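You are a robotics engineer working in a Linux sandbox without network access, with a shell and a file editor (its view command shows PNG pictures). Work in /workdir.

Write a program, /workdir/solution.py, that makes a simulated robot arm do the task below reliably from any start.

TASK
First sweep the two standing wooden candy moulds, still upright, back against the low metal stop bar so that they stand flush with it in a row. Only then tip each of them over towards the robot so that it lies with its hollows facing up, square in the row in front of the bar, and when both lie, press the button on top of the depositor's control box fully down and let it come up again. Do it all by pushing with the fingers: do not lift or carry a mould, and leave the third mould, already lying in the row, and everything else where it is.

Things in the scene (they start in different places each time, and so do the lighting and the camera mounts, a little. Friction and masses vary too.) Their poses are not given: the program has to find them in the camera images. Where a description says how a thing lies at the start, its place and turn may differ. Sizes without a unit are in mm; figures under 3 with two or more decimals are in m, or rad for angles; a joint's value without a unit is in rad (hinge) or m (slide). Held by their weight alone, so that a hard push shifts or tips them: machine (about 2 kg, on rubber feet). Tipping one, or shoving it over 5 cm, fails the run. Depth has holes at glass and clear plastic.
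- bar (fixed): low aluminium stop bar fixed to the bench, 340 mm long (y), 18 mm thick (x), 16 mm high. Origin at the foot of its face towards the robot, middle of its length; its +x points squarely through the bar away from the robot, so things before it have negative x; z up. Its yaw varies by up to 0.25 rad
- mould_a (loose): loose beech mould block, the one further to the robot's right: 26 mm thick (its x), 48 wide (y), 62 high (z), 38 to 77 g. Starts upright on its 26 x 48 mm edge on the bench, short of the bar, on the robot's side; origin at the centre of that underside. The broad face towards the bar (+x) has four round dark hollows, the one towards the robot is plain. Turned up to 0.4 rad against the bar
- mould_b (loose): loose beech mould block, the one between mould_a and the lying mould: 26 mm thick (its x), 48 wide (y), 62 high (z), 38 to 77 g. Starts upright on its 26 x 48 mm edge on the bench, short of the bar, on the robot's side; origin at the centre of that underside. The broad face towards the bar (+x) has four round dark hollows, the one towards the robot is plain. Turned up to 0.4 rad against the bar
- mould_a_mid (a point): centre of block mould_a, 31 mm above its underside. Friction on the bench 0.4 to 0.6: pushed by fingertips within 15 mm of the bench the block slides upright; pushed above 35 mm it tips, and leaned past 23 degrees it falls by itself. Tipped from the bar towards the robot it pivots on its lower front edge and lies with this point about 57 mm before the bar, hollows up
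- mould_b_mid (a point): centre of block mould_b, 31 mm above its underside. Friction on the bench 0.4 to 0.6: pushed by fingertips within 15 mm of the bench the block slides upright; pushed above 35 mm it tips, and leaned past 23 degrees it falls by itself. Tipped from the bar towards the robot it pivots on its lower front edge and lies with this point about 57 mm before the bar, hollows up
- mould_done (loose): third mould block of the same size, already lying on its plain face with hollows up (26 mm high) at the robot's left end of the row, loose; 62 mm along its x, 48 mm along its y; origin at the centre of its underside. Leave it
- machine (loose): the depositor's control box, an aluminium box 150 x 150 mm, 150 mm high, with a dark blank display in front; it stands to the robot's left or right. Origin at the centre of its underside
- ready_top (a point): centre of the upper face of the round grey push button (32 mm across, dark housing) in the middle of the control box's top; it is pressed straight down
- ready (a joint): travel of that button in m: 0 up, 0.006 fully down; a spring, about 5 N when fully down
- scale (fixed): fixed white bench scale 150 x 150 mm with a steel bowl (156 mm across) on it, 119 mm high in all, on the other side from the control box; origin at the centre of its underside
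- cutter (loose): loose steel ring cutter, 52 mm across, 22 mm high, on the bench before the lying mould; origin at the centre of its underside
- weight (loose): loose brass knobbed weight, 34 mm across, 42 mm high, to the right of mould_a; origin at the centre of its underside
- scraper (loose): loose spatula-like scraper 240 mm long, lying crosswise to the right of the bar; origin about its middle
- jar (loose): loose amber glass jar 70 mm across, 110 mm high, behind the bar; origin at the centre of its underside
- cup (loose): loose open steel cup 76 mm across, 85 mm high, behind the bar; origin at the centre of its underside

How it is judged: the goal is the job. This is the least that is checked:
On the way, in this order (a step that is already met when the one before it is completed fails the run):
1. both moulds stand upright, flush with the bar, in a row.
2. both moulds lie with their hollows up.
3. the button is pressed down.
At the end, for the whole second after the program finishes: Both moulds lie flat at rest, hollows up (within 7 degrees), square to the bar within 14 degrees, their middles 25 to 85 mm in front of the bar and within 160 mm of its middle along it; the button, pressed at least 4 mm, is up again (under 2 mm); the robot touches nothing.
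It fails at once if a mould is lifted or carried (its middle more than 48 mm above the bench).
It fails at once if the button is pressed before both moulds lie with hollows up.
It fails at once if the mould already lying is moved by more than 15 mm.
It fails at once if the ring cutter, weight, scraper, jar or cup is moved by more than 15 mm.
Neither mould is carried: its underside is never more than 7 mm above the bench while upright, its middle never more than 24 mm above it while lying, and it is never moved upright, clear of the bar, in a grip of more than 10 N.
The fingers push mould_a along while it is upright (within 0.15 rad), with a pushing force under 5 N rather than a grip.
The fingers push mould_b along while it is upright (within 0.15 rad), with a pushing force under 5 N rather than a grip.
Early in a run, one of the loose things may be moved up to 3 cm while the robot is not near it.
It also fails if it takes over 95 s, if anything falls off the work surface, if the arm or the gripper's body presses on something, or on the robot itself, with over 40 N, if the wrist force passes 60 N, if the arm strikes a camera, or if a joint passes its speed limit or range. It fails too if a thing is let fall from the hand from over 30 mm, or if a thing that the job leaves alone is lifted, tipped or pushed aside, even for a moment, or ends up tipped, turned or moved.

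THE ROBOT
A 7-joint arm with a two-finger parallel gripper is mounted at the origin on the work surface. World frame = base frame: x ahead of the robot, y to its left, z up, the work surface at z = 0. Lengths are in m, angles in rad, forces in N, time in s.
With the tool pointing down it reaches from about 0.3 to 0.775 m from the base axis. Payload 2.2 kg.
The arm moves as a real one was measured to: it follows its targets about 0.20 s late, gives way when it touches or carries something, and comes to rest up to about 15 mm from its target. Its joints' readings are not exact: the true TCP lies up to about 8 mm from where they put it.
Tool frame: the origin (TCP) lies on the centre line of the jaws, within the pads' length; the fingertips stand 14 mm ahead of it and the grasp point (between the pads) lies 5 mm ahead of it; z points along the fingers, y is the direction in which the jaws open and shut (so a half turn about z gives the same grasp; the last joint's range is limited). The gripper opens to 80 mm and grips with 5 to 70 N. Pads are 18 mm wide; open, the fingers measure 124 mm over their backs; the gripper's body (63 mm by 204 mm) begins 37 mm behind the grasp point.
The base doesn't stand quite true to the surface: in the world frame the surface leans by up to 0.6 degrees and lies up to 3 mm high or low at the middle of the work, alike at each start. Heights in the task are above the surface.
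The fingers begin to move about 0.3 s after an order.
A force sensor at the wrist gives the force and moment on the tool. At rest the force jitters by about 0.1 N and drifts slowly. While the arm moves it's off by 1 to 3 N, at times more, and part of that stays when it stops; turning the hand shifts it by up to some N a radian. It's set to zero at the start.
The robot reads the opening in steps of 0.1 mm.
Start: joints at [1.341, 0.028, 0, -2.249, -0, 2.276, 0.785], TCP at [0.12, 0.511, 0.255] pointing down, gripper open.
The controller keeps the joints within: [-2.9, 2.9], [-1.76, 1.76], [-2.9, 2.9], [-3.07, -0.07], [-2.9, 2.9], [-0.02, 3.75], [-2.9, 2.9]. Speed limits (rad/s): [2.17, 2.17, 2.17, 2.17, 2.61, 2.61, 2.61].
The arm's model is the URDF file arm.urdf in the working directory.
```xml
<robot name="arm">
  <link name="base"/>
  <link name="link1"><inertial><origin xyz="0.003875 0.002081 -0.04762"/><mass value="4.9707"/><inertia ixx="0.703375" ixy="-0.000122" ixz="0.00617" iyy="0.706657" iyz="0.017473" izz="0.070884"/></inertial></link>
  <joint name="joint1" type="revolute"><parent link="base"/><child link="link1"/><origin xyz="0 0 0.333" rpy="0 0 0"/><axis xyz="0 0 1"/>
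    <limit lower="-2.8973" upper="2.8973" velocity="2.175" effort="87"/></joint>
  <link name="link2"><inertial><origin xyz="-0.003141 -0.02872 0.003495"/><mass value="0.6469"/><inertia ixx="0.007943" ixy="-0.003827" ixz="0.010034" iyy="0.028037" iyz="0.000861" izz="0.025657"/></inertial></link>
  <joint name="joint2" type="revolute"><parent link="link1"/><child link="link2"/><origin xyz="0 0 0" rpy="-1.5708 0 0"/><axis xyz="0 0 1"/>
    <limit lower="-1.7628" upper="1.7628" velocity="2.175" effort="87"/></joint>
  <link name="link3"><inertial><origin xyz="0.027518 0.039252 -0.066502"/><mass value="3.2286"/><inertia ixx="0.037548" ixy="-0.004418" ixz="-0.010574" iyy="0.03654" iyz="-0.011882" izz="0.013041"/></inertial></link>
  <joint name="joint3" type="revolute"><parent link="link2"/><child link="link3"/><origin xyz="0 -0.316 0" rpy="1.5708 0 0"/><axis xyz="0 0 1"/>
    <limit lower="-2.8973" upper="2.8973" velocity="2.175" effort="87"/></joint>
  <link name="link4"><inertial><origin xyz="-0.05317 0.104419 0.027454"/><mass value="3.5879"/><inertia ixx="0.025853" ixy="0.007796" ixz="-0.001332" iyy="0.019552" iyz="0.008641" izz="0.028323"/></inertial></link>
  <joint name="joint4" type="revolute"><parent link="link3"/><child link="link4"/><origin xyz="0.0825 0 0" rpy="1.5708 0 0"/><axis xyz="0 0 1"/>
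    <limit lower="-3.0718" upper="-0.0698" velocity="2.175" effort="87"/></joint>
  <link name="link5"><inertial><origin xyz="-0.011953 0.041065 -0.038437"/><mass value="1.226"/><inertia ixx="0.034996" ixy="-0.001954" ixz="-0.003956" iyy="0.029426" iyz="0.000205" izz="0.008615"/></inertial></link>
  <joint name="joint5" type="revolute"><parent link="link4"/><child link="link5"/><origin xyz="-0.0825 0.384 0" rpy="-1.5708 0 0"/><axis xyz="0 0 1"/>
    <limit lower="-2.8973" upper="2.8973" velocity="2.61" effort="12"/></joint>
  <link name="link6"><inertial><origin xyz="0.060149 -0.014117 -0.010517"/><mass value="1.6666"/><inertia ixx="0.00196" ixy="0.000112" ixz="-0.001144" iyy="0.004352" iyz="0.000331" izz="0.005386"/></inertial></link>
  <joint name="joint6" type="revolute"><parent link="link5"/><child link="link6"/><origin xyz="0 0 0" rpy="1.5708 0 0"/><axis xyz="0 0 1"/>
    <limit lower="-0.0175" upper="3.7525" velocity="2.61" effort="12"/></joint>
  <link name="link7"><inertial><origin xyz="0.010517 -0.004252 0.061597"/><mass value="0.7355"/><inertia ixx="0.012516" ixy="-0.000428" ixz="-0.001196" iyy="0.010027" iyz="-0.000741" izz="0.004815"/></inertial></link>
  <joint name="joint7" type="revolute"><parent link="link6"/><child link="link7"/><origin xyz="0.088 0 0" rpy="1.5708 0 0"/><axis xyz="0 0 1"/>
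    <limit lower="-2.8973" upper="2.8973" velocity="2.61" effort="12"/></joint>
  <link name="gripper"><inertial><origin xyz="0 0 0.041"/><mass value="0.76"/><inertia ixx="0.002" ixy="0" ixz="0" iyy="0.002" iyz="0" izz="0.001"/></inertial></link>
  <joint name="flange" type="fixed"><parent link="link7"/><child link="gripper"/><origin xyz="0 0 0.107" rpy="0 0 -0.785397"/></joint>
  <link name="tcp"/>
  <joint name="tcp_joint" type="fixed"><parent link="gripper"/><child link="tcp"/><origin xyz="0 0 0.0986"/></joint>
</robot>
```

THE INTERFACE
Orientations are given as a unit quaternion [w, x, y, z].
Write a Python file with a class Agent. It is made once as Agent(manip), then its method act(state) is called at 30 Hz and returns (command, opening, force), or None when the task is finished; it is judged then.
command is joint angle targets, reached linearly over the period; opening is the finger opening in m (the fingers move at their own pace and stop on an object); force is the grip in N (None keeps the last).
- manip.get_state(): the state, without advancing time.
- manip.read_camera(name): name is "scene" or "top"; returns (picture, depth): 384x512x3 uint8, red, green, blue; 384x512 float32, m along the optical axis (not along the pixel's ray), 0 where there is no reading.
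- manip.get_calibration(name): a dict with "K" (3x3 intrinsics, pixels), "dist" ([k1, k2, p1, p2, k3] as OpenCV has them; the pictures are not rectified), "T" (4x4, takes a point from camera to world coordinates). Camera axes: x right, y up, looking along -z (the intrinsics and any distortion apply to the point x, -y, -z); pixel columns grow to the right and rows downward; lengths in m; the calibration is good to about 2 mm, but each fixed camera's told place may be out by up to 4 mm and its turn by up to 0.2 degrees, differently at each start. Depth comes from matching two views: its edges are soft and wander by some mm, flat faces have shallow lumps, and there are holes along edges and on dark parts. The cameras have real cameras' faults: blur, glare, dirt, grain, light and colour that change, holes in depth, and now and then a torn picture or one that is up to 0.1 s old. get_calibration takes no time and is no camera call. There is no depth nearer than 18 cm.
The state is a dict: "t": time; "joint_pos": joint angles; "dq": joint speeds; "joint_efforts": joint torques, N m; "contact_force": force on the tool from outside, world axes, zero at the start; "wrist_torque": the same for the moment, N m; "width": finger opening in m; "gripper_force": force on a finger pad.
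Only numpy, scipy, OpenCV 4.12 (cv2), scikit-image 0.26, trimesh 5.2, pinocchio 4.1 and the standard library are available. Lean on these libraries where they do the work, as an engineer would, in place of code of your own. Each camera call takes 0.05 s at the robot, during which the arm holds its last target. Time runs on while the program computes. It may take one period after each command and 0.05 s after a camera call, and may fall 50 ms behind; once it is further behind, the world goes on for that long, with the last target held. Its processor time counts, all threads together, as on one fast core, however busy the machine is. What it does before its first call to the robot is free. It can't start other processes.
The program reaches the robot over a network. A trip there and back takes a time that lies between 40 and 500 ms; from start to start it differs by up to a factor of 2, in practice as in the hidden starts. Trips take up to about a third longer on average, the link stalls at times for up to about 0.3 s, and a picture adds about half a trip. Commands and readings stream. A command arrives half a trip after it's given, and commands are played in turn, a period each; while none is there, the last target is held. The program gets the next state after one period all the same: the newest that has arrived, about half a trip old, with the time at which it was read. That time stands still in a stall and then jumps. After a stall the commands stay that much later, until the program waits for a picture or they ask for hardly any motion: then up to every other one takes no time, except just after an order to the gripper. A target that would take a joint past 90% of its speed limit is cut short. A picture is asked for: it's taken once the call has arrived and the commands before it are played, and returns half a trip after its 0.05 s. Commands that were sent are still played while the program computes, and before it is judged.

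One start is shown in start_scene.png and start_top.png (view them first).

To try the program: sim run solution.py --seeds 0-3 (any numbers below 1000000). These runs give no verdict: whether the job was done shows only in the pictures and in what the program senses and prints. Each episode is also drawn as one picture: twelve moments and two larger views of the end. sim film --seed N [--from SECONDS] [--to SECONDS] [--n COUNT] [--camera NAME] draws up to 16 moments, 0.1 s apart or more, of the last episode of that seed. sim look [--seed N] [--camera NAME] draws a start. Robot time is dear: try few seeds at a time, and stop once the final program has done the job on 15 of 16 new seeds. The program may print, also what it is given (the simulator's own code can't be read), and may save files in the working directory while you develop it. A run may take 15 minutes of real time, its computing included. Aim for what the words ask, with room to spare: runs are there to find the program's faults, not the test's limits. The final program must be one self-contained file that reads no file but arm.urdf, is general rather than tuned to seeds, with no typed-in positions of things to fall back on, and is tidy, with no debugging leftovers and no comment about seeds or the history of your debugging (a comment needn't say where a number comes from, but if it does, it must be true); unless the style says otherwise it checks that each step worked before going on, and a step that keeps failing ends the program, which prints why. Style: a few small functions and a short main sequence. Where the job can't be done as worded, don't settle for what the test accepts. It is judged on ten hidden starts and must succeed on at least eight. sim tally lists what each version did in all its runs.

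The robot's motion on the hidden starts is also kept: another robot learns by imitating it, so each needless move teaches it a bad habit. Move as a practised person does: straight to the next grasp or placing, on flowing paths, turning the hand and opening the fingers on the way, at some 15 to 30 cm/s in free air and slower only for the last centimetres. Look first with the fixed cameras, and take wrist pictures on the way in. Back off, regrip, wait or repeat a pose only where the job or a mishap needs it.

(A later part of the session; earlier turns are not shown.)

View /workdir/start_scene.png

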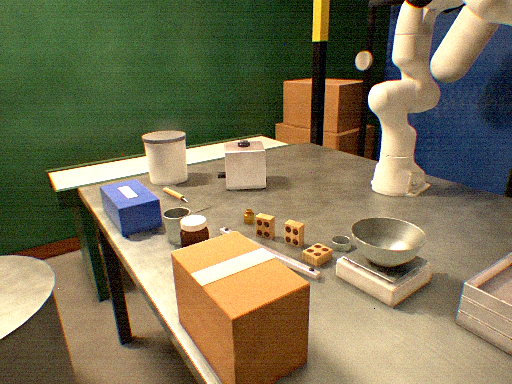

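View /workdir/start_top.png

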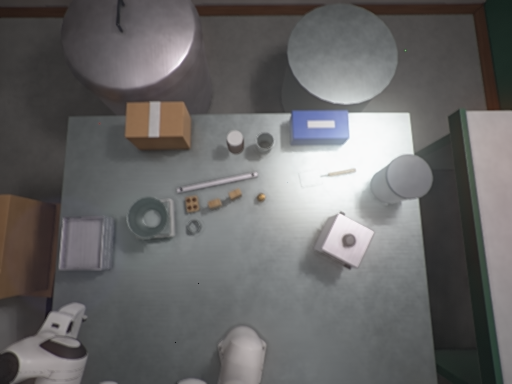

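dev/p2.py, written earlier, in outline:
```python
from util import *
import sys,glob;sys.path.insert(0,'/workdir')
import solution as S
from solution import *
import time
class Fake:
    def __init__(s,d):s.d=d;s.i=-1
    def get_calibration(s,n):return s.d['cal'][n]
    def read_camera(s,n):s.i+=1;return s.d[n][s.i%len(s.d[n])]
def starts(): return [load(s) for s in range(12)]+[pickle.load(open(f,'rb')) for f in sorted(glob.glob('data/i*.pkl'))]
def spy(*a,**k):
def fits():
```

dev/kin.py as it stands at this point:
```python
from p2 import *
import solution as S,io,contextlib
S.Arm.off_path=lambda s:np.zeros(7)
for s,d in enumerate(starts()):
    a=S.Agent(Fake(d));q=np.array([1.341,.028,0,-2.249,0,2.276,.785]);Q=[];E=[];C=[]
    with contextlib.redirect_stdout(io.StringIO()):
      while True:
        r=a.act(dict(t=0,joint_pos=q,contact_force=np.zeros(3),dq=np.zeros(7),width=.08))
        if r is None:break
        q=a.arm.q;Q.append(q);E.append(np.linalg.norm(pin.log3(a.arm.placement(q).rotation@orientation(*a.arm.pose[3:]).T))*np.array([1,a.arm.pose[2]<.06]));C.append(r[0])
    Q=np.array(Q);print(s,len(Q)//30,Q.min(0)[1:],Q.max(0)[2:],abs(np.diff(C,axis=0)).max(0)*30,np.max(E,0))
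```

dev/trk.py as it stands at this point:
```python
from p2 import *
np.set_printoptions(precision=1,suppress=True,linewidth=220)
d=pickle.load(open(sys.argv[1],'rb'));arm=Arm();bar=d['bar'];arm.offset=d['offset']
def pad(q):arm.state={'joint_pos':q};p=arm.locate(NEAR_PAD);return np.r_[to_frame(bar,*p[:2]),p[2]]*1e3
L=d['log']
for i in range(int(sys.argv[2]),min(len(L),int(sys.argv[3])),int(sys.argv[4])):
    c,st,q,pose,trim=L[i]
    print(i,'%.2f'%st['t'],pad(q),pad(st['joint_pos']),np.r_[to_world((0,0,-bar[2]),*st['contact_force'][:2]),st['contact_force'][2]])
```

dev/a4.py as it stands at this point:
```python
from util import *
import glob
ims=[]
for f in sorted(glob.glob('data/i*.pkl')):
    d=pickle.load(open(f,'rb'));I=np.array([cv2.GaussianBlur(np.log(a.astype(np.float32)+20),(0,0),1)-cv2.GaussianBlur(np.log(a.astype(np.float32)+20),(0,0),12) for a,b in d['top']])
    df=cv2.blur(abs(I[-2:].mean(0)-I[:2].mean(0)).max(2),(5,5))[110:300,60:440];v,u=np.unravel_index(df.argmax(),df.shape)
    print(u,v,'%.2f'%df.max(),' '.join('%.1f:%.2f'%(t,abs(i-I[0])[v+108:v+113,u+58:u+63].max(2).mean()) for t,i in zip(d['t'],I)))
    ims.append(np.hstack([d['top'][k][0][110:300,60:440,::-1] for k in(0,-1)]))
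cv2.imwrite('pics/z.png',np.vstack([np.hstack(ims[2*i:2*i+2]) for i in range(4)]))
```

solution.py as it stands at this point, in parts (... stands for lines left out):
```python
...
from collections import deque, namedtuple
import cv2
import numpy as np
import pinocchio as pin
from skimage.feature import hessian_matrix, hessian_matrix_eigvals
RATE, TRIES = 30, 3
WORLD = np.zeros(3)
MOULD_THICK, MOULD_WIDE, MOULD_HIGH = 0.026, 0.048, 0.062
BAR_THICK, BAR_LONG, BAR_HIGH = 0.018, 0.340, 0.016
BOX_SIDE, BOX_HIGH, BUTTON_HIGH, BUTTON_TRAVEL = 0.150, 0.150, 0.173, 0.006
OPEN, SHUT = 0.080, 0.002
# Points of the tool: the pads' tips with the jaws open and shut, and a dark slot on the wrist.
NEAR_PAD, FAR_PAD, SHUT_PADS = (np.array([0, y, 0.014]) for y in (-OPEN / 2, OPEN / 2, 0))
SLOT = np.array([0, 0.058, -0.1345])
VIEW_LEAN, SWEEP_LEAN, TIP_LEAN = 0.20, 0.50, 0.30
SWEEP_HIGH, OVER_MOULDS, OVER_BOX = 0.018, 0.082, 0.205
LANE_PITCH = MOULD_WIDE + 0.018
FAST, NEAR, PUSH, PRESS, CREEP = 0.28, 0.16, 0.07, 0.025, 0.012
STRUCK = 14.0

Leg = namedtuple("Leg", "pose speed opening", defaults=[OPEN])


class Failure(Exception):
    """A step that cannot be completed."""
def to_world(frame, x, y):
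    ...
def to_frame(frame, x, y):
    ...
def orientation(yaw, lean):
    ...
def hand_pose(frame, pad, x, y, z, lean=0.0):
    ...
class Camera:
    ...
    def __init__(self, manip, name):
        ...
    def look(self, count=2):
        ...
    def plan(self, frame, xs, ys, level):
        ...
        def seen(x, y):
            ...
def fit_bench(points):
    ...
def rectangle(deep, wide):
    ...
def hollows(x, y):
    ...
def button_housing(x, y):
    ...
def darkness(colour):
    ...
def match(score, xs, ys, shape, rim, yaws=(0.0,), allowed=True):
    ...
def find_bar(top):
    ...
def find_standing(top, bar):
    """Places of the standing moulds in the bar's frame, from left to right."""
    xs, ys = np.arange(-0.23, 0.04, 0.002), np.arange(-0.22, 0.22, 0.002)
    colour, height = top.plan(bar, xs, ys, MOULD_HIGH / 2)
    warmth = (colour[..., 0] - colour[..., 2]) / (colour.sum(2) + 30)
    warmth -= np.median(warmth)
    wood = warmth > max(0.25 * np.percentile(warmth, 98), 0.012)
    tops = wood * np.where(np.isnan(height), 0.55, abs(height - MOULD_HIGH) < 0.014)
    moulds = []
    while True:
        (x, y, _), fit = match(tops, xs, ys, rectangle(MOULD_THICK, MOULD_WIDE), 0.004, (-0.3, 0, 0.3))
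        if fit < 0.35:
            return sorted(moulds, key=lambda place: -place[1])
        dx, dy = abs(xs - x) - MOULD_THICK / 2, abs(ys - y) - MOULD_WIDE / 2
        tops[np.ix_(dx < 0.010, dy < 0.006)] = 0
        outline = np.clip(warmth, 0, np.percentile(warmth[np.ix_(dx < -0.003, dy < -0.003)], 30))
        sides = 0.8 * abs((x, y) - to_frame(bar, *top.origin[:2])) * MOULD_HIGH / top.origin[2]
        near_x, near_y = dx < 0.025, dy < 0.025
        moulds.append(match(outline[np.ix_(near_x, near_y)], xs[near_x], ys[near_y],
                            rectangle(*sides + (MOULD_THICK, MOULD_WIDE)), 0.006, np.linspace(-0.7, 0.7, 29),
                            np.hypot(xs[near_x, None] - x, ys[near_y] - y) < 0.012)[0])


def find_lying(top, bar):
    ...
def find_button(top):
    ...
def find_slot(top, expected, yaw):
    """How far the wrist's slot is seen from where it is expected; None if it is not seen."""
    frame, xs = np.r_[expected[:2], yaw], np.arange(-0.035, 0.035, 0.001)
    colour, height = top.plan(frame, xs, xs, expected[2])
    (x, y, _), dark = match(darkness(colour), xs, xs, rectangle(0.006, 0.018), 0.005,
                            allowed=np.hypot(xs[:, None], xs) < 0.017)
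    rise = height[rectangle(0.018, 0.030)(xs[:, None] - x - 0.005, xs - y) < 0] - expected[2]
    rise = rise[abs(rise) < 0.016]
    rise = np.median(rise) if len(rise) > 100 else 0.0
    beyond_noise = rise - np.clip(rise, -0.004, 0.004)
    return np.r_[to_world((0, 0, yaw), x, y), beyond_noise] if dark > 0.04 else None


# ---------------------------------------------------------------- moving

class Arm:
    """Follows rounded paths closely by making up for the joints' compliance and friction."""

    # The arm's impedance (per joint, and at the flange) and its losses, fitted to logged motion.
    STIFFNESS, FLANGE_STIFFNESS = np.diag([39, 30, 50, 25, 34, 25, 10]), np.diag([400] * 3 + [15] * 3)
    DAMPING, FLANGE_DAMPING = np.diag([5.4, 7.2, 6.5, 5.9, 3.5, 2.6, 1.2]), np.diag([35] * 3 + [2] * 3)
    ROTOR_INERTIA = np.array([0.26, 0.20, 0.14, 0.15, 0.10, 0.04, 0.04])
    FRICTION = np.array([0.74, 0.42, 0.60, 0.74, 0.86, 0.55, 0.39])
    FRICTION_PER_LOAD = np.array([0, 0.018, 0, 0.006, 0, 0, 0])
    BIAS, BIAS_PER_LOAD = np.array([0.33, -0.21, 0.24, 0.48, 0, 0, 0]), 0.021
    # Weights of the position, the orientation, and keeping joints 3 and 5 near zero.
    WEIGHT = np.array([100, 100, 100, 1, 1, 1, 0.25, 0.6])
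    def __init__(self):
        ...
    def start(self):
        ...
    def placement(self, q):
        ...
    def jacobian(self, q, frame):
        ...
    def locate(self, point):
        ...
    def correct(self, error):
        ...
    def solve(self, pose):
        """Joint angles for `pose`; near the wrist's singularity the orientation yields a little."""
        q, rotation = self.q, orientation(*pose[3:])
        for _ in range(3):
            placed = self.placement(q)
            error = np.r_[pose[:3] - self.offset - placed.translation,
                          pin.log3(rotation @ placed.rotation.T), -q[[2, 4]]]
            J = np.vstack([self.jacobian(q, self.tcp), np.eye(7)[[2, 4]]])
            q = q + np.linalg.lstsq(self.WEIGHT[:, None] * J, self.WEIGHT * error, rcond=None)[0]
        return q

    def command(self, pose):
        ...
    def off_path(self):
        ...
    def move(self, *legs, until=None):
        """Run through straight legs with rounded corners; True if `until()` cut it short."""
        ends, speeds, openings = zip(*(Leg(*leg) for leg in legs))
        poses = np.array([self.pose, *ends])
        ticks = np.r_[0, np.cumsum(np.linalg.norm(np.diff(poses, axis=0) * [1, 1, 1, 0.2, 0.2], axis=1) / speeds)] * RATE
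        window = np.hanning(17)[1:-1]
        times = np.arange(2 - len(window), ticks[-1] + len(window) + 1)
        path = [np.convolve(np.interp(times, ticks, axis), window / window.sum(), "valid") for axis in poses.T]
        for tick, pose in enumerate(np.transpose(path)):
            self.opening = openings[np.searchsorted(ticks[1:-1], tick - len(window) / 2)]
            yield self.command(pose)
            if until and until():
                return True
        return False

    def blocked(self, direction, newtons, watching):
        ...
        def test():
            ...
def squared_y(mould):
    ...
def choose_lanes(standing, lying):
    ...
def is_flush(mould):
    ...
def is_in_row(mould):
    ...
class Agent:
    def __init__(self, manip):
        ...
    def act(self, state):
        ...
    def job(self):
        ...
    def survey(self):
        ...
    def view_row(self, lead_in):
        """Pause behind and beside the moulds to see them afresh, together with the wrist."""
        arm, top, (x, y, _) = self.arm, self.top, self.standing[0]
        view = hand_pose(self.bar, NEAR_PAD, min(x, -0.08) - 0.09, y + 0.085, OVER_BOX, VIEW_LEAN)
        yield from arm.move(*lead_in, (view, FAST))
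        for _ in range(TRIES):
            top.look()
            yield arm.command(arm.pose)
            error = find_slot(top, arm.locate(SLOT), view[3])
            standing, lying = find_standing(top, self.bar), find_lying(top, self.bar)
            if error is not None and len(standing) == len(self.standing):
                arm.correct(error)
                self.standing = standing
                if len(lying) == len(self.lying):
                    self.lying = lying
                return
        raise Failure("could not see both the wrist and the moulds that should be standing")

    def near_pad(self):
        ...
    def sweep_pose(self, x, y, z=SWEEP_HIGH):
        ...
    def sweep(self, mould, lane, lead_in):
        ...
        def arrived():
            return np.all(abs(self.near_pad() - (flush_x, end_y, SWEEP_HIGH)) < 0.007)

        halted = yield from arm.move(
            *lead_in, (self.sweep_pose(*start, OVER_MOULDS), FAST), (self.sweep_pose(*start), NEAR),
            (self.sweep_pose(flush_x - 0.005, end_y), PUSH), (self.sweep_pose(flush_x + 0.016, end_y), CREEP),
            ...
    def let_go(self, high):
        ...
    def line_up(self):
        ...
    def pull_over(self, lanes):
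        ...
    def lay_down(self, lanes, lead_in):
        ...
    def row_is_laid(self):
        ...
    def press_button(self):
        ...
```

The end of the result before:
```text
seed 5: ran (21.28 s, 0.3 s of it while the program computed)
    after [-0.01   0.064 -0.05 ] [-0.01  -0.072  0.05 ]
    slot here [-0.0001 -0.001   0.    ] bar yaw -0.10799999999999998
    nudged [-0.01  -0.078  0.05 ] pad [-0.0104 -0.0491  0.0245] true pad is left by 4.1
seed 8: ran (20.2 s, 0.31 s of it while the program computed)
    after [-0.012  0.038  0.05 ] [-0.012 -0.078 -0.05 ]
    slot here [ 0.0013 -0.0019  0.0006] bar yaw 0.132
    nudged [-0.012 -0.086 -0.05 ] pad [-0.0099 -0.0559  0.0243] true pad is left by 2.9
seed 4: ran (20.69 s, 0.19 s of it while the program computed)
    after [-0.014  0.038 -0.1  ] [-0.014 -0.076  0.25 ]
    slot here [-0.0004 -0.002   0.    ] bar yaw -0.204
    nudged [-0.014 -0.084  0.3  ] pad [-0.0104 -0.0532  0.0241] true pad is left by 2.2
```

```bash
cd /workdir; sed -i 's/SLOT = np.array(\[0, 0.058/SLOT = np.array([-0.0038, 0.058/' solution.py; cat > dev/kin.py <<'E'
from p2 import *
import itertools
S.Arm.off_path=lambda s:np.zeros(7)
S.find_slot=lambda *a:np.zeros(3)
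d=load(0)
for bx,by,yaw in itertools.product((.575,.71),(-.125,.14),(-.25,.25)):
    a=S.Agent(Fake(d));bar=np.array([bx,by,yaw]);st=[np.array([-.14,.06,-.4]),np.array([-.14,-.1,.4])];ly=[np.array([-.057,.125,0])]
    S.find_bar=lambda t:bar;S.find_standing=lambda *a:st;S.find_lying=lambda *a:ly;S.find_button=lambda t:np.array([.38,.35 if by>0 else -.47]);a.row_is_laid=lambda:True
    def blocked(dr,n,w):return lambda:(a.near_pad()[0]>-.026 and w()) if dr[2]==0 else a.arm.locate(SHUT_PADS)[2]<.167
    a.arm.blocked=blocked
    q=np.array([1.341,.028,0,-2.249,0,2.276,.785]);Q=[];C=[];E=[]
    while (r:=a.act(dict(t=0,joint_pos=q,contact_force=np.zeros(3),dq=np.zeros(7),width=.08))) is not None:
        q=a.arm.q;Q.append(q);C.append(r[0]);P=a.arm.placement(q);e=P.act(NEAR_PAD)-a.arm.pose[:3]-orientation(*a.arm.pose[3:])@NEAR_PAD
        E.append(np.r_[np.linalg.norm(pin.log3(P.rotation@orientation(*a.arm.pose[3:]).T)),abs(to_world((0,0,-yaw),*e[:2]))*1e3,abs(e[2])*1e3]*(P.act(NEAR_PAD)[2]<.02))
    Q=np.array(Q);print(bar,len(Q)//30,Q.min(0)[[3]],Q.max(0)[[3,5]],abs(np.diff(C,axis=0)).max(0)*30,np.max(E,0))
E
python dev/kin.py; mv data/r*.pkl data/old; cat solution.py dev/tail.py > dev/run.py; sim run dev/run.py --seeds 9-14 | grep -vE "drawn|printed"
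```

```text
[ 0.575 -0.125 -0.25 ] 17 [-2.826] [-1.983  3.68 ] [1.575 1.169 1.653 0.749 0.687 1.796 0.899] [0.035 0.173 0.479 0.161]
[ 0.575 -0.125  0.25 ] 17 [-3.033] [-1.983  3.626] [5.977 1.444 4.756 0.837 1.631 2.25  1.178] [0.08  1.518 0.979 1.441]
[ 0.575  0.14  -0.25 ] 16 [-2.881] [-2.165  3.679] [3.657 2.372 3.167 1.043 1.323 2.12  0.906] [0.078 1.51  0.978 1.435]
[0.575 0.14  0.25 ] 16 [-2.834] [-2.25   3.687] [1.189 1.166 1.312 0.76  0.625 1.729 1.134] [0.043 0.276 0.581 0.256]
[ 0.71  -0.125 -0.25 ] 18 [-2.572] [-1.772  3.433] [0.735 0.763 0.473 0.948 0.468 1.334 0.645] [0.028 0.192 0.372 0.176]
[ 0.71  -0.125  0.25 ] 18 [-2.784] [-1.526  3.37 ] [1.82  1.093 1.513 1.1   0.636 1.195 1.016] [0.054 1.098 0.645 1.031]
[ 0.71  0.14 -0.25] 17 [-2.47] [-1.632  3.411] [0.754 0.897 0.775 1.223 0.467 1.164 0.532] [0.053 1.101 0.652 1.034]
[0.71 0.14 0.25] 16 [-2.471] [-1.727  3.431] [0.843 0.897 0.495 0.987 0.363 1.339 0.983] [0.031 0.262 0.415 0.242]
seed 9: ran (21.69 s, 0.23 s of it while the program computed)
  peaks (forces smoothed over 0.04 s; joint_speed as a share of its limit): {'wrist_N': 17.38, 'joint_speed': 0.81}
    view t=3.9 offset [3.1236 6.4995 0.    ] standing [-0.136  0.028 -0.3  ] [-0.082 -0.05   0.35 ] moved [2, 2] lying [-0.06   0.128  0.06 ]
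    sweep lane 0.032 True stop err -2.4 t=7.9
    sweep lane -0.055 True stop err -0.4 t=11.3
    row [] [-0.06   0.128  0.06 ] [-0.058  0.042  0.   ] [-0.058 -0.052  0.   ]
    DONE t=19.8 lowest 128.5
    /workdir/data/r15352425778.pkl
seed 10: ran (21.47 s, 0.3 s of it while the program computed)
  peaks (forces smoothed over 0.04 s; joint_speed as a share of its limit): {'wrist_N': 16.7, 'joint_speed': 0.56}
    view t=3.4 offset [-0.4468  3.1306  0.    ] standing [-0.104  0.05  -0.15 ] [-0.096 -0.102  0.3  ] moved [0, 0] lying [-0.056  0.122  0.06 ]
    sweep lane 0.052 True stop err 2.4 t=7.2
    sweep lane -0.106 True stop err 2.4 t=11.4
    row [] [-0.056  0.122  0.06 ] [-0.056  0.05   0.   ] [-0.056 -0.104  0.   ]
    DONE t=19.6 lowest 39.4
    /workdir/data/r15351829310.pkl
seed 11: ran (19.52 s, 0.3 s of it while the program computed)
  peaks (forces smoothed over 0.04 s; joint_speed as a share of its limit): {'wrist_N': 16.18, 'joint_speed': 0.45}
    view t=3.2 offset [-5.8707  5.5258  0.    ] standing [-0.062  0.042 -0.05 ] [-0.128 -0.044 -0.45 ] moved [0, 2] lying [-0.058  0.122  0.06 ]
    sweep lane 0.043 True stop err -0.8 t=6.0
    sweep lane -0.037 True stop err -1.2 t=9.9
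    row [] [-0.058  0.12   0.06 ] [-0.06  0.04  0.  ] [-0.06  -0.044 -0.06 ]
    DONE t=17.8 lowest 47.3
    /workdir/data/r15350368689.pkl
seed 12: ran (21.26 s, 0.31 s of it while the program computed)
  peaks (forces smoothed over 0.04 s; joint_speed as a share of its limit): {'wrist_N': 16.71, 'joint_speed': 0.5}
    view t=3.5 offset [-0.7724  7.239   0.    ] standing [-0.07  0.05  0.05] [-0.112 -0.092 -0.25 ] moved [0, 0] lying [-0.06   0.118  0.   ]
    sweep lane 0.049 True stop err -1.1 t=6.6
    sweep lane -0.088 True stop err -0.1 t=10.5
    row [] [-0.06  0.12  0.  ] [-0.058  0.048  0.06 ] [-0.056 -0.088  0.   ]
    DONE t=19.5 lowest 166.5
    /workdir/data/r15350881807.pkl
seed 13: ran (20.11 s, 0.27 s of it while the program computed)
  peaks (forces smoothed over 0.04 s; joint_speed as a share of its limit): {'wrist_N': 16.96, 'joint_speed': 0.48}
    view t=3.2 offset [-0.07    7.0707  0.    ] standing [-0.068  0.056  0.2  ] [-0.134 -0.05  -0.35 ] moved [0, 2] lying [-0.062  0.122  0.06 ]
    sweep lane 0.053 True stop err -1.9 t=6.0
    sweep lane -0.045 True stop err -0.8 t=10.1
    row [] [-0.062  0.122  0.06 ] [-0.058  0.05   0.06 ] [-0.056 -0.044  0.   ]
    DONE t=18.3 lowest 42.2
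    /workdir/data/r15370189179.pkl
seed 14: ran (21.57 s, 0.22 s of it while the program computed)
  peaks (forces smoothed over 0.04 s; joint_speed as a share of its limit): {'wrist_N': 17.15, 'joint_speed': 0.83}
    view t=3.8 offset [-3.5109  8.5249  0.    ] standing [-0.102  0.038 -0.35 ] [-0.088 -0.07   0.25 ] moved [0, 0] lying [-0.056  0.13   0.   ]
    sweep lane 0.043 True stop err 0.3 t=7.5
    sweep lane -0.074 True stop err 0.1 t=11.1
    row [] [-0.056  0.13   0.   ] [-0.056  0.046  0.   ] [-0.056 -0.07   0.06 ]
    DONE t=19.7 lowest 149.7
    /workdir/data/r15371500126.pkl
6 run
```

```bash
cd /workdir; python dev/trk.py data/r15352425778.pkl 84 290 4; python - <<'E'
s=open('solution.py').read()
def rep(a,b):
    global s
    assert a in s,a
    s=s.replace(a,b)
rep("min(x, -0.08) - 0.09, y + 0.085","x - 0.06, y + 0.085")
rep('''    # Weights of the position, the orientation, and keeping joints 3 and 5 near zero.
    WEIGHT = np.array([100, 100, 100, 1, 1, 1, 0.25, 0.6])''','''    # Weights of the position, the orientation, joints 3 and 5 staying near zero, and joint 3 staying put.
    WEIGHT = np.array([100, 100, 100, 1, 1, 1, 0.3, 0.6, 1.2])''')
rep("-q[[2, 4]]]","-q[[2, 4]], self.q[2] - q[2]]")
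rep("np.eye(7)[[2, 4]]","np.eye(7)[[2, 4, 2]]")
open('solution.py','w').write(s)
E
python dev/kin.py
```

```text
84 3.92 [-223.8  118.4  204.5] [-224.2  118.1  205.4] [0.1 0.6 0.3]
88 4.06 [-220.5  112.7  196.8] [-224.1  118.1  205.4] [0.1 0.7 0.4]
92 4.19 [-211.9   97.3  176.4] [-223.6  117.4  204.6] [0.1 1.5 0.9]
96 4.32 [-200.3   76.5  149.4] [-220.2  112.3  197.5] [-0.2  1.4  1.8]
100 4.45 [-188.3   55.4  121.7] [-211.9   97.9  177.7] [0.8 1.7 0.6]
104 4.58 [-177.4   37.5   94.5] [-201.4   77.1  151.1] [-0.4  1.7  0.6]
108 4.71 [-171.7   28.5   70.1] [-192.1   57.4  126.5] [1.2 0.7 0.9]
112 4.84 [-170.6   27.    48.3] [-179.5   40.6  102.2] [-0.1 -0.   1.4]
116 4.97 [-169.3   27.2   29.8] [-172.3   30.9   76.7] [-0.3 -0.5  0.4]
120 5.12 [-164.1   27.2   20.3] [-171.    27.4   51.8] [-0.8  0.7  1.1]
124 5.25 [-155.5   27.3   18.5] [-169.4   27.2   32.4] [-0.5  0.   0.1]
128 5.38 [-146.1   27.3   18.5] [-164.4   27.    22.2] [-0.5  0.4 -0. ]
132 5.52 [-136.8   27.3   18.5] [-155.7   26.9   20.2] [-1.3  1.   1.7]
136 5.65 [-127.4   27.4   18.5] [-146.8   27.2   19.6] [-1.   0.5  0.9]
140 5.78 [-118.1   27.4   18.4] [-137.8   27.1   19.3] [-0.4  0.2  0.8]
144 5.92 [-108.7   27.4   18.4] [-128.8   27.1   19.1] [-0.9  0.8  1. ]
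148 6.06 [-99.4  27.4  18.4] [-119.6   27.2   18.9] [-0.2  0.5  0.9]
152 6.18 [-90.   27.4  18.4] [-111.2   27.2   18.8] [-0.8  0.9  0.5]
156 6.32 [-80.7  27.5  18.4] [-102.1   27.2   18.7] [-0.6  0.9  1.2]
160 6.45 [-71.3  27.5  18.4] [-92.8  27.3  18.6] [-0.8  0.6  0.9]
164 6.58 [-62.   27.5  18.4] [-83.4  27.3  18.5] [-0.8  1.1  0.6]
168 6.72 [-52.6  27.5  18.3] [-73.5  27.3  18.4] [-0.7  0.3  1.1]
172 6.85 [-43.3  27.5  18.3] [-64.7  27.3  18.3] [-0.6  0.6  1. ]
176 6.98 [-35.3  27.6  18.3] [-55.3  27.4  18.3] [-1.   0.9  1.5]
180 7.12 [-30.6  27.6  18.3] [-45.9  27.4  18.2] [-0.4  0.3  0.6]
184 7.25 [-28.6  27.6  18.3] [-37.6  27.4  18.2] [-0.6  0.5  0.3]
188 7.38 [-27.   27.6  18.3] [-32.4  27.4  18.1] [-0.3  0.2  1. ]
192 7.52 [-25.4  27.6  18.3] [-30.6  27.7  17.8] [-1.6  0.6  0.9]
196 7.65 [-23.8  27.6  18.3] [-29.8  28.1  17.4] [-1.9  0.9  1.1]
200 7.78 [-22.2  27.6  18.3] [-28.7  28.6  17.2] [-2.9  1.5  1.8]
204 7.92 [-21.5  27.6  18.3] [-28.2  29.3  17.1] [-3.5  1.7  1.6]
208 8.05 [-25.2  27.8  18.9] [-27.7  30.   17.1] [-3.6  2.1  1.7]
212 8.18 [-35.2  28.2  26.4] [-25.9  29.7  17.6] [-0.9  0.7  0.9]
216 8.32 [-45.1  27.6  48.8] [-27.   29.   18.2] [0.3 0.6 0.7]
220 8.44 [-56.2  18.9  72.8] [-34.1  27.9  24.5] [-0.3  0.1 -1.3]
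224 8.58 [-75.7  -2.7  82. ] [-44.   26.1  46.4] [-1.4  1.1  0.6]
228 8.72 [-98.5 -28.9  81.6] [-54.4  19.   70.2] [0.2 2.6 2.5]
232 8.84 [-113.3  -46.    73.2] [-71.2   0.8  80.8] [0.2 1.3 1.5]
236 8.97 [-117.3  -50.6   55.4] [-93.9 -25.2  82.1] [-0.6  0.3  0.3]
240 9.11 [-116.8  -50.7   35.4] [-111.   -44.3   76.5] [-2.5 -0.9  1.6]
244 9.25 [-113.1  -50.7   22.5] [-117.3  -50.2   59.9] [-1.5 -0.1  1.2]
248 9.38 [-105.3  -50.6   18.9] [-117.   -50.8   40.5] [-0.8  1.   0.3]
252 9.53 [-96.  -50.6  18.7] [-113.6  -51.6   26.2] [-1.1  0.3 -0.3]
256 9.65 [-86.6 -50.6  18.7] [-106.3  -51.8   22.2] [-0.7  0.7  0.7]
260 9.77 [-77.2 -50.6  18.7] [-98.6 -51.4  21.2] [-1.1  0.8  1.3]
264 9.91 [-67.9 -50.6  18.6] [-89.  -51.1  20.4] [-0.3  0.3  1.4]
268 10.05 [-58.5 -50.5  18.6] [-79.4 -51.   20. ] [-1.3  0.8  1.3]
272 10.18 [-49.2 -50.5  18.6] [-70.2 -50.9  19.6] [-0.5  1.1  1. ]
276 10.32 [-40.1 -50.5  18.6] [-61.  -50.8  19.3] [-0.4  0.6  1.4]
280 10.45 [-33.3 -50.5  18.5] [-51.7 -50.9  19.1] [-1.1  0.9  0.9]
284 10.58 [-29.9 -50.5  18.5] [-42.6 -50.9  18.9] [-0.7  0.6  0.9]
288 10.72 [-28.2 -50.5  18.5] [-35.4 -50.9  18.8] [-0.5  0.4  0.8]
[ 0.575 -0.125 -0.25 ] 17 [-2.809] [-1.983  3.684] [0.78  1.087 0.388 0.747 0.626 1.798 0.827] [0.05  0.215 0.688 0.203]
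[ 0.575 -0.125  0.25 ] 17 [-2.968] [-1.983  3.664] [1.174 1.364 0.733 0.803 1.012 1.675 1.145] [0.127 1.979 1.555 1.913]
[ 0.575  0.14  -0.25 ] 16 [-2.881] [-2.163  3.688] [1.19  1.178 0.848 1.044 1.26  1.882 1.085] [0.098 2.029 1.142 1.969]
[0.575 0.14  0.25 ] 16 [-2.814] [-2.25   3.689] [0.749 1.091 0.318 0.758 0.516 1.753 1.127] [0.059 0.334 0.788 0.314]
[ 0.71  -0.125 -0.25 ] 18 [-2.545] [-1.77   3.434] [0.673 0.764 0.285 0.941 0.53  1.407 0.718] [0.036 0.237 0.483 0.219]
[ 0.71  -0.125  0.25 ] 18 [-2.733] [-1.524  3.378] [0.887 0.929 0.602 1.098 0.657 1.247 1.031] [0.078 1.405 0.933 1.334]
[ 0.71  0.14 -0.25] 17 [-2.47] [-1.633  3.414] [0.577 0.897 0.628 1.226 0.701 1.225 0.49 ] [0.066 1.424 0.79  1.354]
[0.71 0.14 0.25] 16 [-2.424] [-1.727  3.431] [0.661 0.897 0.365 0.993 0.406 1.42  0.961] [0.042 0.334 0.557 0.31 ]
```

```bash
cd /workdir; cat > dev/frc.py <<'E'
from p2 import *
np.set_printoptions(precision=1)
for f in sys.argv[1:]:
    d=pickle.load(open(f,'rb'));arm=Arm();bar=d['bar'];arm.offset=d['offset'];L=d['log'];P=[]
    for l in L:arm.state=l[1];p=arm.locate(NEAR_PAD);P.append(np.r_[to_frame(bar,*p[:2]),p[2]])
    P=np.array(P);F=np.array([l[1]['contact_force'] for l in L]);low=(P[:,2]<.024)&(P[:,0]>-.033);o=[]
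    for a in np.where(np.diff(low*1)==1)[0]:
        b=a+np.argmin(low[a+1:]);base=np.median(F[a-10:a],0);G=np.linalg.norm(F[a:b]-base,axis=1);o.append('%.1fN %.1fs xmax %.1f'%(G.max(),(b-a)/30,P[a:b,0].max()*1e3+26))
    print(f[-12:],o)
E
python dev/frc.py data/r*.pkl; python dev/trk.py data/r15351829310.pkl 165 215 2
```

```text
50368689.pkl ['4.3N 0.9s xmax -0.7', '4.3N 0.8s xmax -1.2']
50881807.pkl ['5.0N 0.9s xmax -0.9', '4.4N 1.0s xmax -0.0']
51829310.pkl ['7.5N 1.3s xmax 2.7', '6.8N 1.4s xmax 2.6']
52425778.pkl ['3.7N 1.1s xmax 0.1', '4.9N 1.1s xmax -0.2']
70189179.pkl ['4.4N 0.8s xmax -1.5', '3.3N 0.9s xmax -0.7']
71500126.pkl ['5.1N 1.2s xmax 0.4', '5.0N 1.1s xmax 0.3']
165 6.67 [-24.9  50.5  18.4] [-29.3  50.2  18. ] [ 0.6 -0.3 -0.9]
167 6.73 [-24.1  50.5  18.4] [-28.5  50.2  18. ] [ 0.3 -0.3 -0.8]
169 6.79 [-23.3  50.5  18.4] [-27.7  50.2  18.1] [ 0.3 -0.2 -0.8]
171 6.86 [-22.5  50.4  18.4] [-26.8  50.2  18.1] [ 0.3 -0.1 -0.6]
173 6.94 [-21.7  50.4  18.4] [-25.7  50.2  18.1] [ 0.4 -0.1 -0.7]
175 7.01 [-20.9  50.4  18.4] [-24.9  50.2  18.2] [ 0.4 -0.  -0.9]
177 7.08 [-20.1  50.4  18.4] [-24.1  50.2  18.2] [ 0.5  0.  -1. ]
179 7.14 [-19.3  50.4  18.4] [-23.6  50.1  18.1] [-0.7 -0.4 -0.9]
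181 7.20 [-18.9  50.4  18.4] [-23.6  50.2  17.8] [-1.3 -0.6  0.1]
183 7.28 [-19.4  50.4  18.4] [-23.5  50.1  17.7] [-2.5 -0.8  1.3]
185 7.34 [-21.1  50.5  18.8] [-23.4  50.1  17.7] [-3.4 -0.8  2.2]
187 7.41 [-24.5  50.5  20.5] [-23.4  50.1  17.7] [-4.4 -1.   3.3]
189 7.47 [-29.3  50.6  24.9] [-23.4  50.1  17.6] [-4.8 -0.8  3.2]
191 7.54 [-34.4  50.6  33.4] [-23.4  50.2  17.6] [-4.4 -0.9  3.2]
193 7.61 [-39.   50.1  45.6] [-23.4  50.2  17.6] [-4.  -1.   2.3]
195 7.67 [-43.2  47.6  59. ] [-23.7  50.2  17.7] [ 0.9 -0.3 -0.8]
197 7.74 [-47.9  42.   70.5] [-24.9  50.3  19.1] [ 1.5 -0.5 -0.7]
199 7.80 [-54.2  32.3  77.9] [-27.3  50.3  22. ] [ 1.3  0.2 -1.6]
201 7.88 [-62.   19.1  81.4] [-31.8  50.4  29.6] [ 0.6 -0.4 -1.9]
203 7.93 [-70.7   3.8  82.3] [-35.4  50.6  38.9] [ 0.7 -0.9 -1.1]
205 8.01 [-79.8 -12.4  82.3] [-40.1  49.2  53. ] [ 0.4 -0.1 -1.1]
207 8.07 [-89.  -28.7  82.3] [-44.3  45.4  65.3] [1.4 1.3 0.5]
209 8.14 [-98.2 -44.9  82.2] [-49.8  37.8  74.6] [0.6 2.7 0.9]
211 8.21 [-107.2  -61.    82. ] [-57.   26.2  79.7] [-0.4  0.8  0.6]
213 8.27 [-115.5  -75.7   80.9] [-63.8  13.9  81.8] [0.3 1.1 0.1]
```

```bash
cd /workdir; python - <<'E'
s=open('solution.py').read()
def rep(a,b):
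    global s
    assert a in s,a
    s=s.replace(a,b)
rep("0.025, 0.012\n","0.025, 0.008\n")
rep("100, 1, 1, 1, 0.3","100, 1, 1, 4, 0.3")
rep("pose[:3] - self.offset - placed.translation,","pose[:3] + rotation @ NEAR_PAD - self.offset - placed.act(NEAR_PAD),")
rep("near the wrist's singularity the orientation yields a little","near the wrist's singularity the hand may roll a little about the near pad")
rep('''            if until and until():
''','''            if until and until():
                self.relax()
''')
rep('''    def blocked(''','''    def relax(self):
        """Take the hand's present place as its target, so that it stops pressing."""
        self.pose = np.r_[self.locate(np.zeros(3)), self.pose[3:]]
        self.q, self.sense = self.solve(self.pose), np.zeros(7)
        self.recent.extend([self.q] * 2)

    def blocked(''')
rep("flush_x - 0.005, end_y","flush_x - 0.0055, end_y")
open('solution.py','w').write(s)
E
python dev/kin.py; mv data/r*.pkl data/old; cat solution.py dev/tail.py dev/nudge.py > dev/run.py; sim run dev/run.py --seeds 9 | grep -vE "drawn|printed"; cat solution.py dev/tail.py dev/nudge2.py > dev/run.py; sim run dev/run.py --seeds 14,10 | grep -vE "drawn|printed"; python dev/frc.py data/r*.pkl
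```

```text
[ 0.575 -0.125 -0.25 ] 18 [-2.809] [-1.983  3.682] [0.781 1.068 0.439 0.873 0.712 1.804 0.785] [0.049 0.001 0.006 0.001]
[ 0.575 -0.125  0.25 ] 18 [-2.968] [-1.983  3.657] [1.366 1.334 0.847 0.916 1.046 1.801 1.147] [0.129 0.008 0.013 0.011]
[ 0.575  0.14  -0.25 ] 16 [-2.881] [-2.16   3.678] [1.341 1.183 0.982 1.048 1.228 1.729 0.772] [0.108 0.011 0.009 0.016]
[0.575 0.14  0.25 ] 16 [-2.814] [-2.25   3.689] [0.777 1.081 0.353 0.885 0.572 1.757 1.127] [0.057 0.002 0.006 0.002]
[ 0.71  -0.125 -0.25 ] 18 [-2.546] [-1.771  3.433] [0.674 0.764 0.414 1.192 0.701 1.399 0.761] [0.033 0.001 0.003 0.001]
[ 0.71  -0.125  0.25 ] 18 [-2.734] [-1.521  3.368] [1.005 0.919 0.708 1.275 0.731 1.24  1.029] [0.073 0.005 0.005 0.004]
[ 0.71  0.14 -0.25] 17 [-2.467] [-1.629  3.407] [0.625 0.876 0.678 1.227 0.696 1.182 0.785] [0.064 0.005 0.004 0.004]
[0.71 0.14 0.25] 17 [-2.424] [-1.728  3.431] [0.689 0.766 0.434 1.22  0.551 1.417 0.956] [0.039 0.001 0.003 0.001]
seed 9: ran (22.42 s, 0.25 s of it while the program computed)
  peaks (forces smoothed over 0.04 s; joint_speed as a share of its limit): {'wrist_N': 4.34, 'joint_speed': 0.55}
    view t=3.9 offset [3.1236 6.4995 0.    ] standing [-0.136  0.028 -0.3  ] [-0.082 -0.05   0.3  ] moved [2, 2] lying [-0.06   0.128  0.06 ]
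    sweep lane 0.032 True stop err 0.4 t=8.3
    sweep lane -0.054 True stop err -0.3 t=12.1
    after [-0.012  0.034  0.2  ] [-0.012 -0.056  0.1  ]
    slot here [0. 0. 0.] bar yaw 0.14
    nudged [-0.012 -0.048  0.05 ] pad [-0.0102 -0.0779  0.0249] true pad is left by -3.1
    /workdir/data/r15476389361.pkl
1 run
seed 14: ran (21.33 s, 0.13 s of it while the program computed)
  peaks (forces smoothed over 0.04 s; joint_speed as a share of its limit): {'wrist_N': 4.06, 'joint_speed': 0.5}
    view t=3.8 offset [-3.5109  8.5249  0.    ] standing [-0.102  0.038 -0.35 ] [-0.088 -0.07   0.25 ] moved [0, 0] lying [-0.056  0.13   0.   ]
    sweep lane 0.043 True stop err 0.2 t=7.6
    sweep lane -0.074 True stop err 0.2 t=11.4
    after [-0.012  0.044  0.   ] [-0.012 -0.072  0.   ]
    slot here [ 0.0012 -0.0008  0.    ] bar yaw 0.172
    nudged [-0.012 -0.086  0.   ] pad [-0.01   -0.05    0.0237] true pad is left by -3.0
    /workdir/data/r15495896303.pkl
seed 10: ran (22.58 s, 0.29 s of it while the program computed)
  peaks (forces smoothed over 0.04 s; joint_speed as a share of its limit): {'wrist_N': 5.46, 'joint_speed': 0.58}
    view t=3.5 offset [-0.6258  2.1467  0.    ] standing [-0.104  0.05  -0.15 ] [-0.096 -0.102  0.3  ] moved [0, 0] lying [-0.056  0.122  0.06 ]
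    sweep lane 0.052 True stop err 2.4 t=7.7
    sweep lane -0.106 True stop err 2.4 t=12.4
    after [-0.012  0.052  0.   ] [-0.012 -0.104  0.1  ]
    slot here [0.0002 0.001  0.    ] bar yaw -0.18
    nudged [-0.01  -0.116  0.2  ] pad [-0.0102 -0.0821  0.0252] true pad is left by -0.9
    /workdir/data/r15496184215.pkl
2 run
76389361.pkl ['4.3N 1.5s xmax 0.5', '4.1N 1.4s xmax -0.2']
95896303.pkl ['3.4N 1.3s xmax 0.3', '3.7N 1.3s xmax 0.3', '1.0N 1.9s xmax 16.7']
96184215.pkl ['5.0N 1.7s xmax 2.5', '5.3N 2.0s xmax 2.5']
```

```bash
cd /workdir; python dev/trk.py data/r15496184215.pkl 180 215 1; cat > dev/lv.py <<'E'
from p2 import *
src=open('solution.py').read()
for lv in(.031,.040,.046):
    ns={};exec(src.replace("top.plan(bar, xs, ys, MOULD_HIGH / 2)","top.plan(bar, xs, ys, %f)"%lv),ns);o=[]
    for f in glob.glob('data/r*.pkl')+glob.glob('data/old/r152[5-9]*.pkl')+glob.glob('data/old/r153[0-3]*.pkl'):
        d=pickle.load(open(f,'rb'));P=[p[1] for p in d['pics'] if p[0]=='top'];c=Camera(Fake(dict(cal=d['cal'],top=P[:2]+P[4:6])),'top');c.look();c.look()
        o+=[np.r_[m[0]*1e3,m[2]] for m in ns['find_standing'](c,d['bar'])]
    o=np.array(o);print(lv,len(o),o.mean(0),o.std(0))
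E
python dev/lv.py
```

```text
180 7.17 [-23.7  50.   18. ] [-27.2  49.9  17.7] [ 0.4 -0.3 -1.1]
181 7.19 [-23.4  50.   18. ] [-27.   49.9  17.7] [ 0.4 -0.2 -1. ]
182 7.23 [-23.2  50.   18. ] [-26.7  49.9  17.8] [ 0.5 -0.3 -0.9]
183 7.27 [-22.9  50.   18. ] [-26.4  49.9  17.8] [ 0.5 -0.4 -0.8]
184 7.30 [-22.6  50.   18. ] [-26.1  49.9  17.8] [ 0.3 -0.3 -0.9]
185 7.33 [-22.4  50.   18. ] [-25.9  49.9  17.8] [ 0.4 -0.1 -0.6]
186 7.37 [-22.1  50.   18. ] [-25.6  49.9  17.8] [ 0.3 -0.1 -0.8]
187 7.40 [-21.8  50.   18. ] [-25.3  49.9  17.8] [ 0.3  0.2 -0.6]
188 7.43 [-21.6  50.   18. ] [-25.   49.9  17.9] [ 0.3 -0.2 -0.9]
189 7.46 [-21.3  50.   18. ] [-24.8  49.9  17.9] [ 0.3  0.1 -0.7]
190 7.50 [-21.  50.  18.] [-24.5  50.   17.9] [ 0.3 -0.  -0.4]
191 7.53 [-20.8  50.   18. ] [-24.2  49.9  17.9] [ 0.  -0.2 -0.2]
192 7.57 [-20.5  50.   18. ] [-24.   49.9  17.8] [-0.3 -0.3 -0.6]
193 7.59 [-20.2  50.   18. ] [-23.9  49.8  17.8] [-0.3 -0.2 -0.6]
194 7.63 [-20.  50.  18.] [-23.7  49.7  17.7] [-0.4 -0.4 -0.5]
195 7.67 [-19.7  50.   18. ] [-23.7  49.6  17.7] [-1.  -0.2  0.1]
196 7.70 [-23.1  48.4  17.1] [-23.6  49.6  17.6] [-1.3 -0.6  0.4]
197 7.73 [-23.2  48.5  17.1] [-23.6  49.6  17.6] [-1.5 -0.4  0.6]
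198 7.76 [-23.5  48.5  17.2] [-23.6  49.6  17.6] [-1.7 -0.6  0.7]
199 7.80 [-24.1  48.5  17.4] [-23.6  49.6  17.6] [-1.9 -0.5  0.9]
200 7.83 [-25.1  48.6  17.9] [-23.6  49.6  17.6] [-2.1 -0.7  1. ]
201 7.87 [-26.4  48.7  18.9] [-23.5  49.6  17.6] [-2.4 -0.8  1.2]
202 7.89 [-28.1  48.8  20.6] [-23.5  49.6  17.6] [-2.7 -0.8  1.5]
203 7.92 [-30.   49.   23.1] [-23.5  49.6  17.6] [-3.  -1.   1.9]
204 7.97 [-32.1  49.1  26.7] [-23.5  49.6  17.5] [-3.2 -1.   2.2]
205 8.00 [-34.2  49.2  31.4] [-23.5  49.6  17.5] [-3.5 -0.9  1.9]
206 8.03 [-36.3  49.2  37. ] [-23.5  49.6  17.5] [-3.2 -0.8  1.8]
207 8.06 [-38.3  48.9  43.4] [-23.5  49.6  17.5] [-2.3 -0.3  1.4]
208 8.09 [-40.3  48.2  50.2] [-23.7  49.5  17.4] [-0.3  0.5 -0. ]
209 8.13 [-42.3  46.9  57. ] [-24.1  49.3  17.3] [ 0.6  0.1 -0.7]
210 8.17 [-44.5  44.7  63.3] [-24.5  49.2  17.5] [ 0.9  0.3 -0.7]
211 8.20 [-46.9  41.6  68.8] [-25.3  49.1  18. ] [ 0.6  0.3 -0.9]
212 8.22 [-49.7  37.5  73.4] [-26.2  49.   18.7] [ 0.3 -0.1 -1.3]
213 8.26 [-53.   32.3  76.8] [-27.8  49.   20. ] [ 0.6  0.1 -0.9]
214 8.30 [-56.6  26.3  79.2] [-30.1  49.   22.8] [ 0.8  0.  -1.4]
0.031 20 [-11.6     0.017] [1.497 0.091]
0.04 20 [-13.2    0.02] [1.6   0.091]
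0.046 20 [-14.5     0.007] [1.987 0.084]
```

```bash
cd /workdir; python - <<'E'
s=open('solution.py').read()
def rep(a,b):
    global s
    assert a in s,a
    s=s.replace(a,b)
rep("top.plan(bar, xs, ys, MOULD_HIGH / 2)","top.plan(bar, xs, ys, 0.65 * MOULD_HIGH)")
rep("-0.0038, 0.058","-0.003, 0.058");rep("0.025, 0.008\n","0.025, 0.007\n")
rep("np.r_[self.locate(np.zeros(3)), self.pose[3:]]","np.r_[self.locate(NEAR_PAD) - orientation(*self.pose[3:]) @ NEAR_PAD, self.pose[3:]]")
open('solution.py','w').write(s)
E
cat > dev/hub.py <<'E'
from p2 import *
# link5/6 shape in the joint-5 frame, from both cameras, in runs that took pictures while sweeping
arm=Arm();PP=[]
for f in glob.glob('data/old/r1520*.pkl')+glob.glob('data/r*.pkl'):
    d=pickle.load(open(f,'rb'))
    for n,r,st,i in d['pics'][4:]:
        if abs(st['dq']).max()>.03:continue
        P=cloud(d['cal'][n],r[1])[r[1]>0];arm.placement(st['joint_pos']);T=arm.data.oMi[5]
        if T.translation[2]>.3:continue
        L=(P[P[:,2]>.11]-T.translation)@T.rotation;PP.append(L[(abs(L)<[.07,.16,.2]).all(1)])
print(T.rotation,T.translation);L=np.vstack(PP)
im=np.zeros((400,800),np.uint8)
for k,(a,b) in enumerate([(1,2),(0,2)]):
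    H=np.histogram2d(L[:,b],L[:,a],200,[[-.2,.2]]*2)[0];im[:,400*k:400*k+400]=cv2.resize(np.clip(H*40,0,255).astype(np.uint8),None,fx=2,fy=2,interpolation=0)
im[::50,::3]=128;im[::3,::50]=128;cv2.imwrite('pics/z.png',cv2.resize(im,None,fx=2,fy=2))
E
python dev/hub.py; sim tally | tail -12
```

View /workdir/pics/z.png

```text
[[-0.876  0.371  0.307]
 [ 0.366  0.927 -0.076]
 [-0.313  0.046 -0.949]] [ 0.3   -0.125  0.295]
version 7, dev/run.py: 2 runs, on seeds 0-1; peak wrist force 14 N, highest fall 1 mm, largest shift of a thing to be left alone 0 mm
version 8, dev/run.py: 3 runs, on seeds 0-2; peak wrist force 45 N, highest fall 4 mm, largest shift of a thing to be left alone 0 mm
version 9, dev/run.py: 6 runs, on seeds 0-5; peak wrist force 20 N, highest fall 0 mm, largest shift of a thing to be left alone 0 mm
version 10, dev/run.py: 3 runs, on seeds 1-2,5; peak wrist force 7 N, highest fall 0 mm, largest shift of a thing to be left alone 0 mm
version 11, dev/run.py: 2 runs, on seeds 2,5; peak wrist force 6 N, highest fall 0 mm, largest shift of a thing to be left alone 0 mm
version 12, dev/run.py: 2 runs, on seeds 2,5; peak wrist force 6 N, highest fall 0 mm, largest shift of a thing to be left alone 0 mm
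version 13, dev/run.py: 4 runs, on seeds 5-8; peak wrist force 6 N, highest fall 0 mm, largest shift of a thing to be left alone 0 mm
version 14, dev/run.py: 3 runs, on seeds 4-5,8; peak wrist force 9 N, highest fall 0 mm, largest shift of a thing to be left alone 0 mm
version 15, dev/run.py: 6 runs, on seeds 9-14; peak wrist force 17 N, highest fall 0 mm, largest shift of a thing to be left alone 0 mm
version 16, dev/run.py: 1 runs, on seeds 9; peak wrist force 4 N, highest fall 0 mm, largest shift of a thing to be left alone 0 mm
version 17, dev/run.py: 2 runs, on seeds 10,14; peak wrist force 6 N, highest fall 0 mm, largest shift of a thing to be left alone 0 mm
The program as it stands hasn't run.
```

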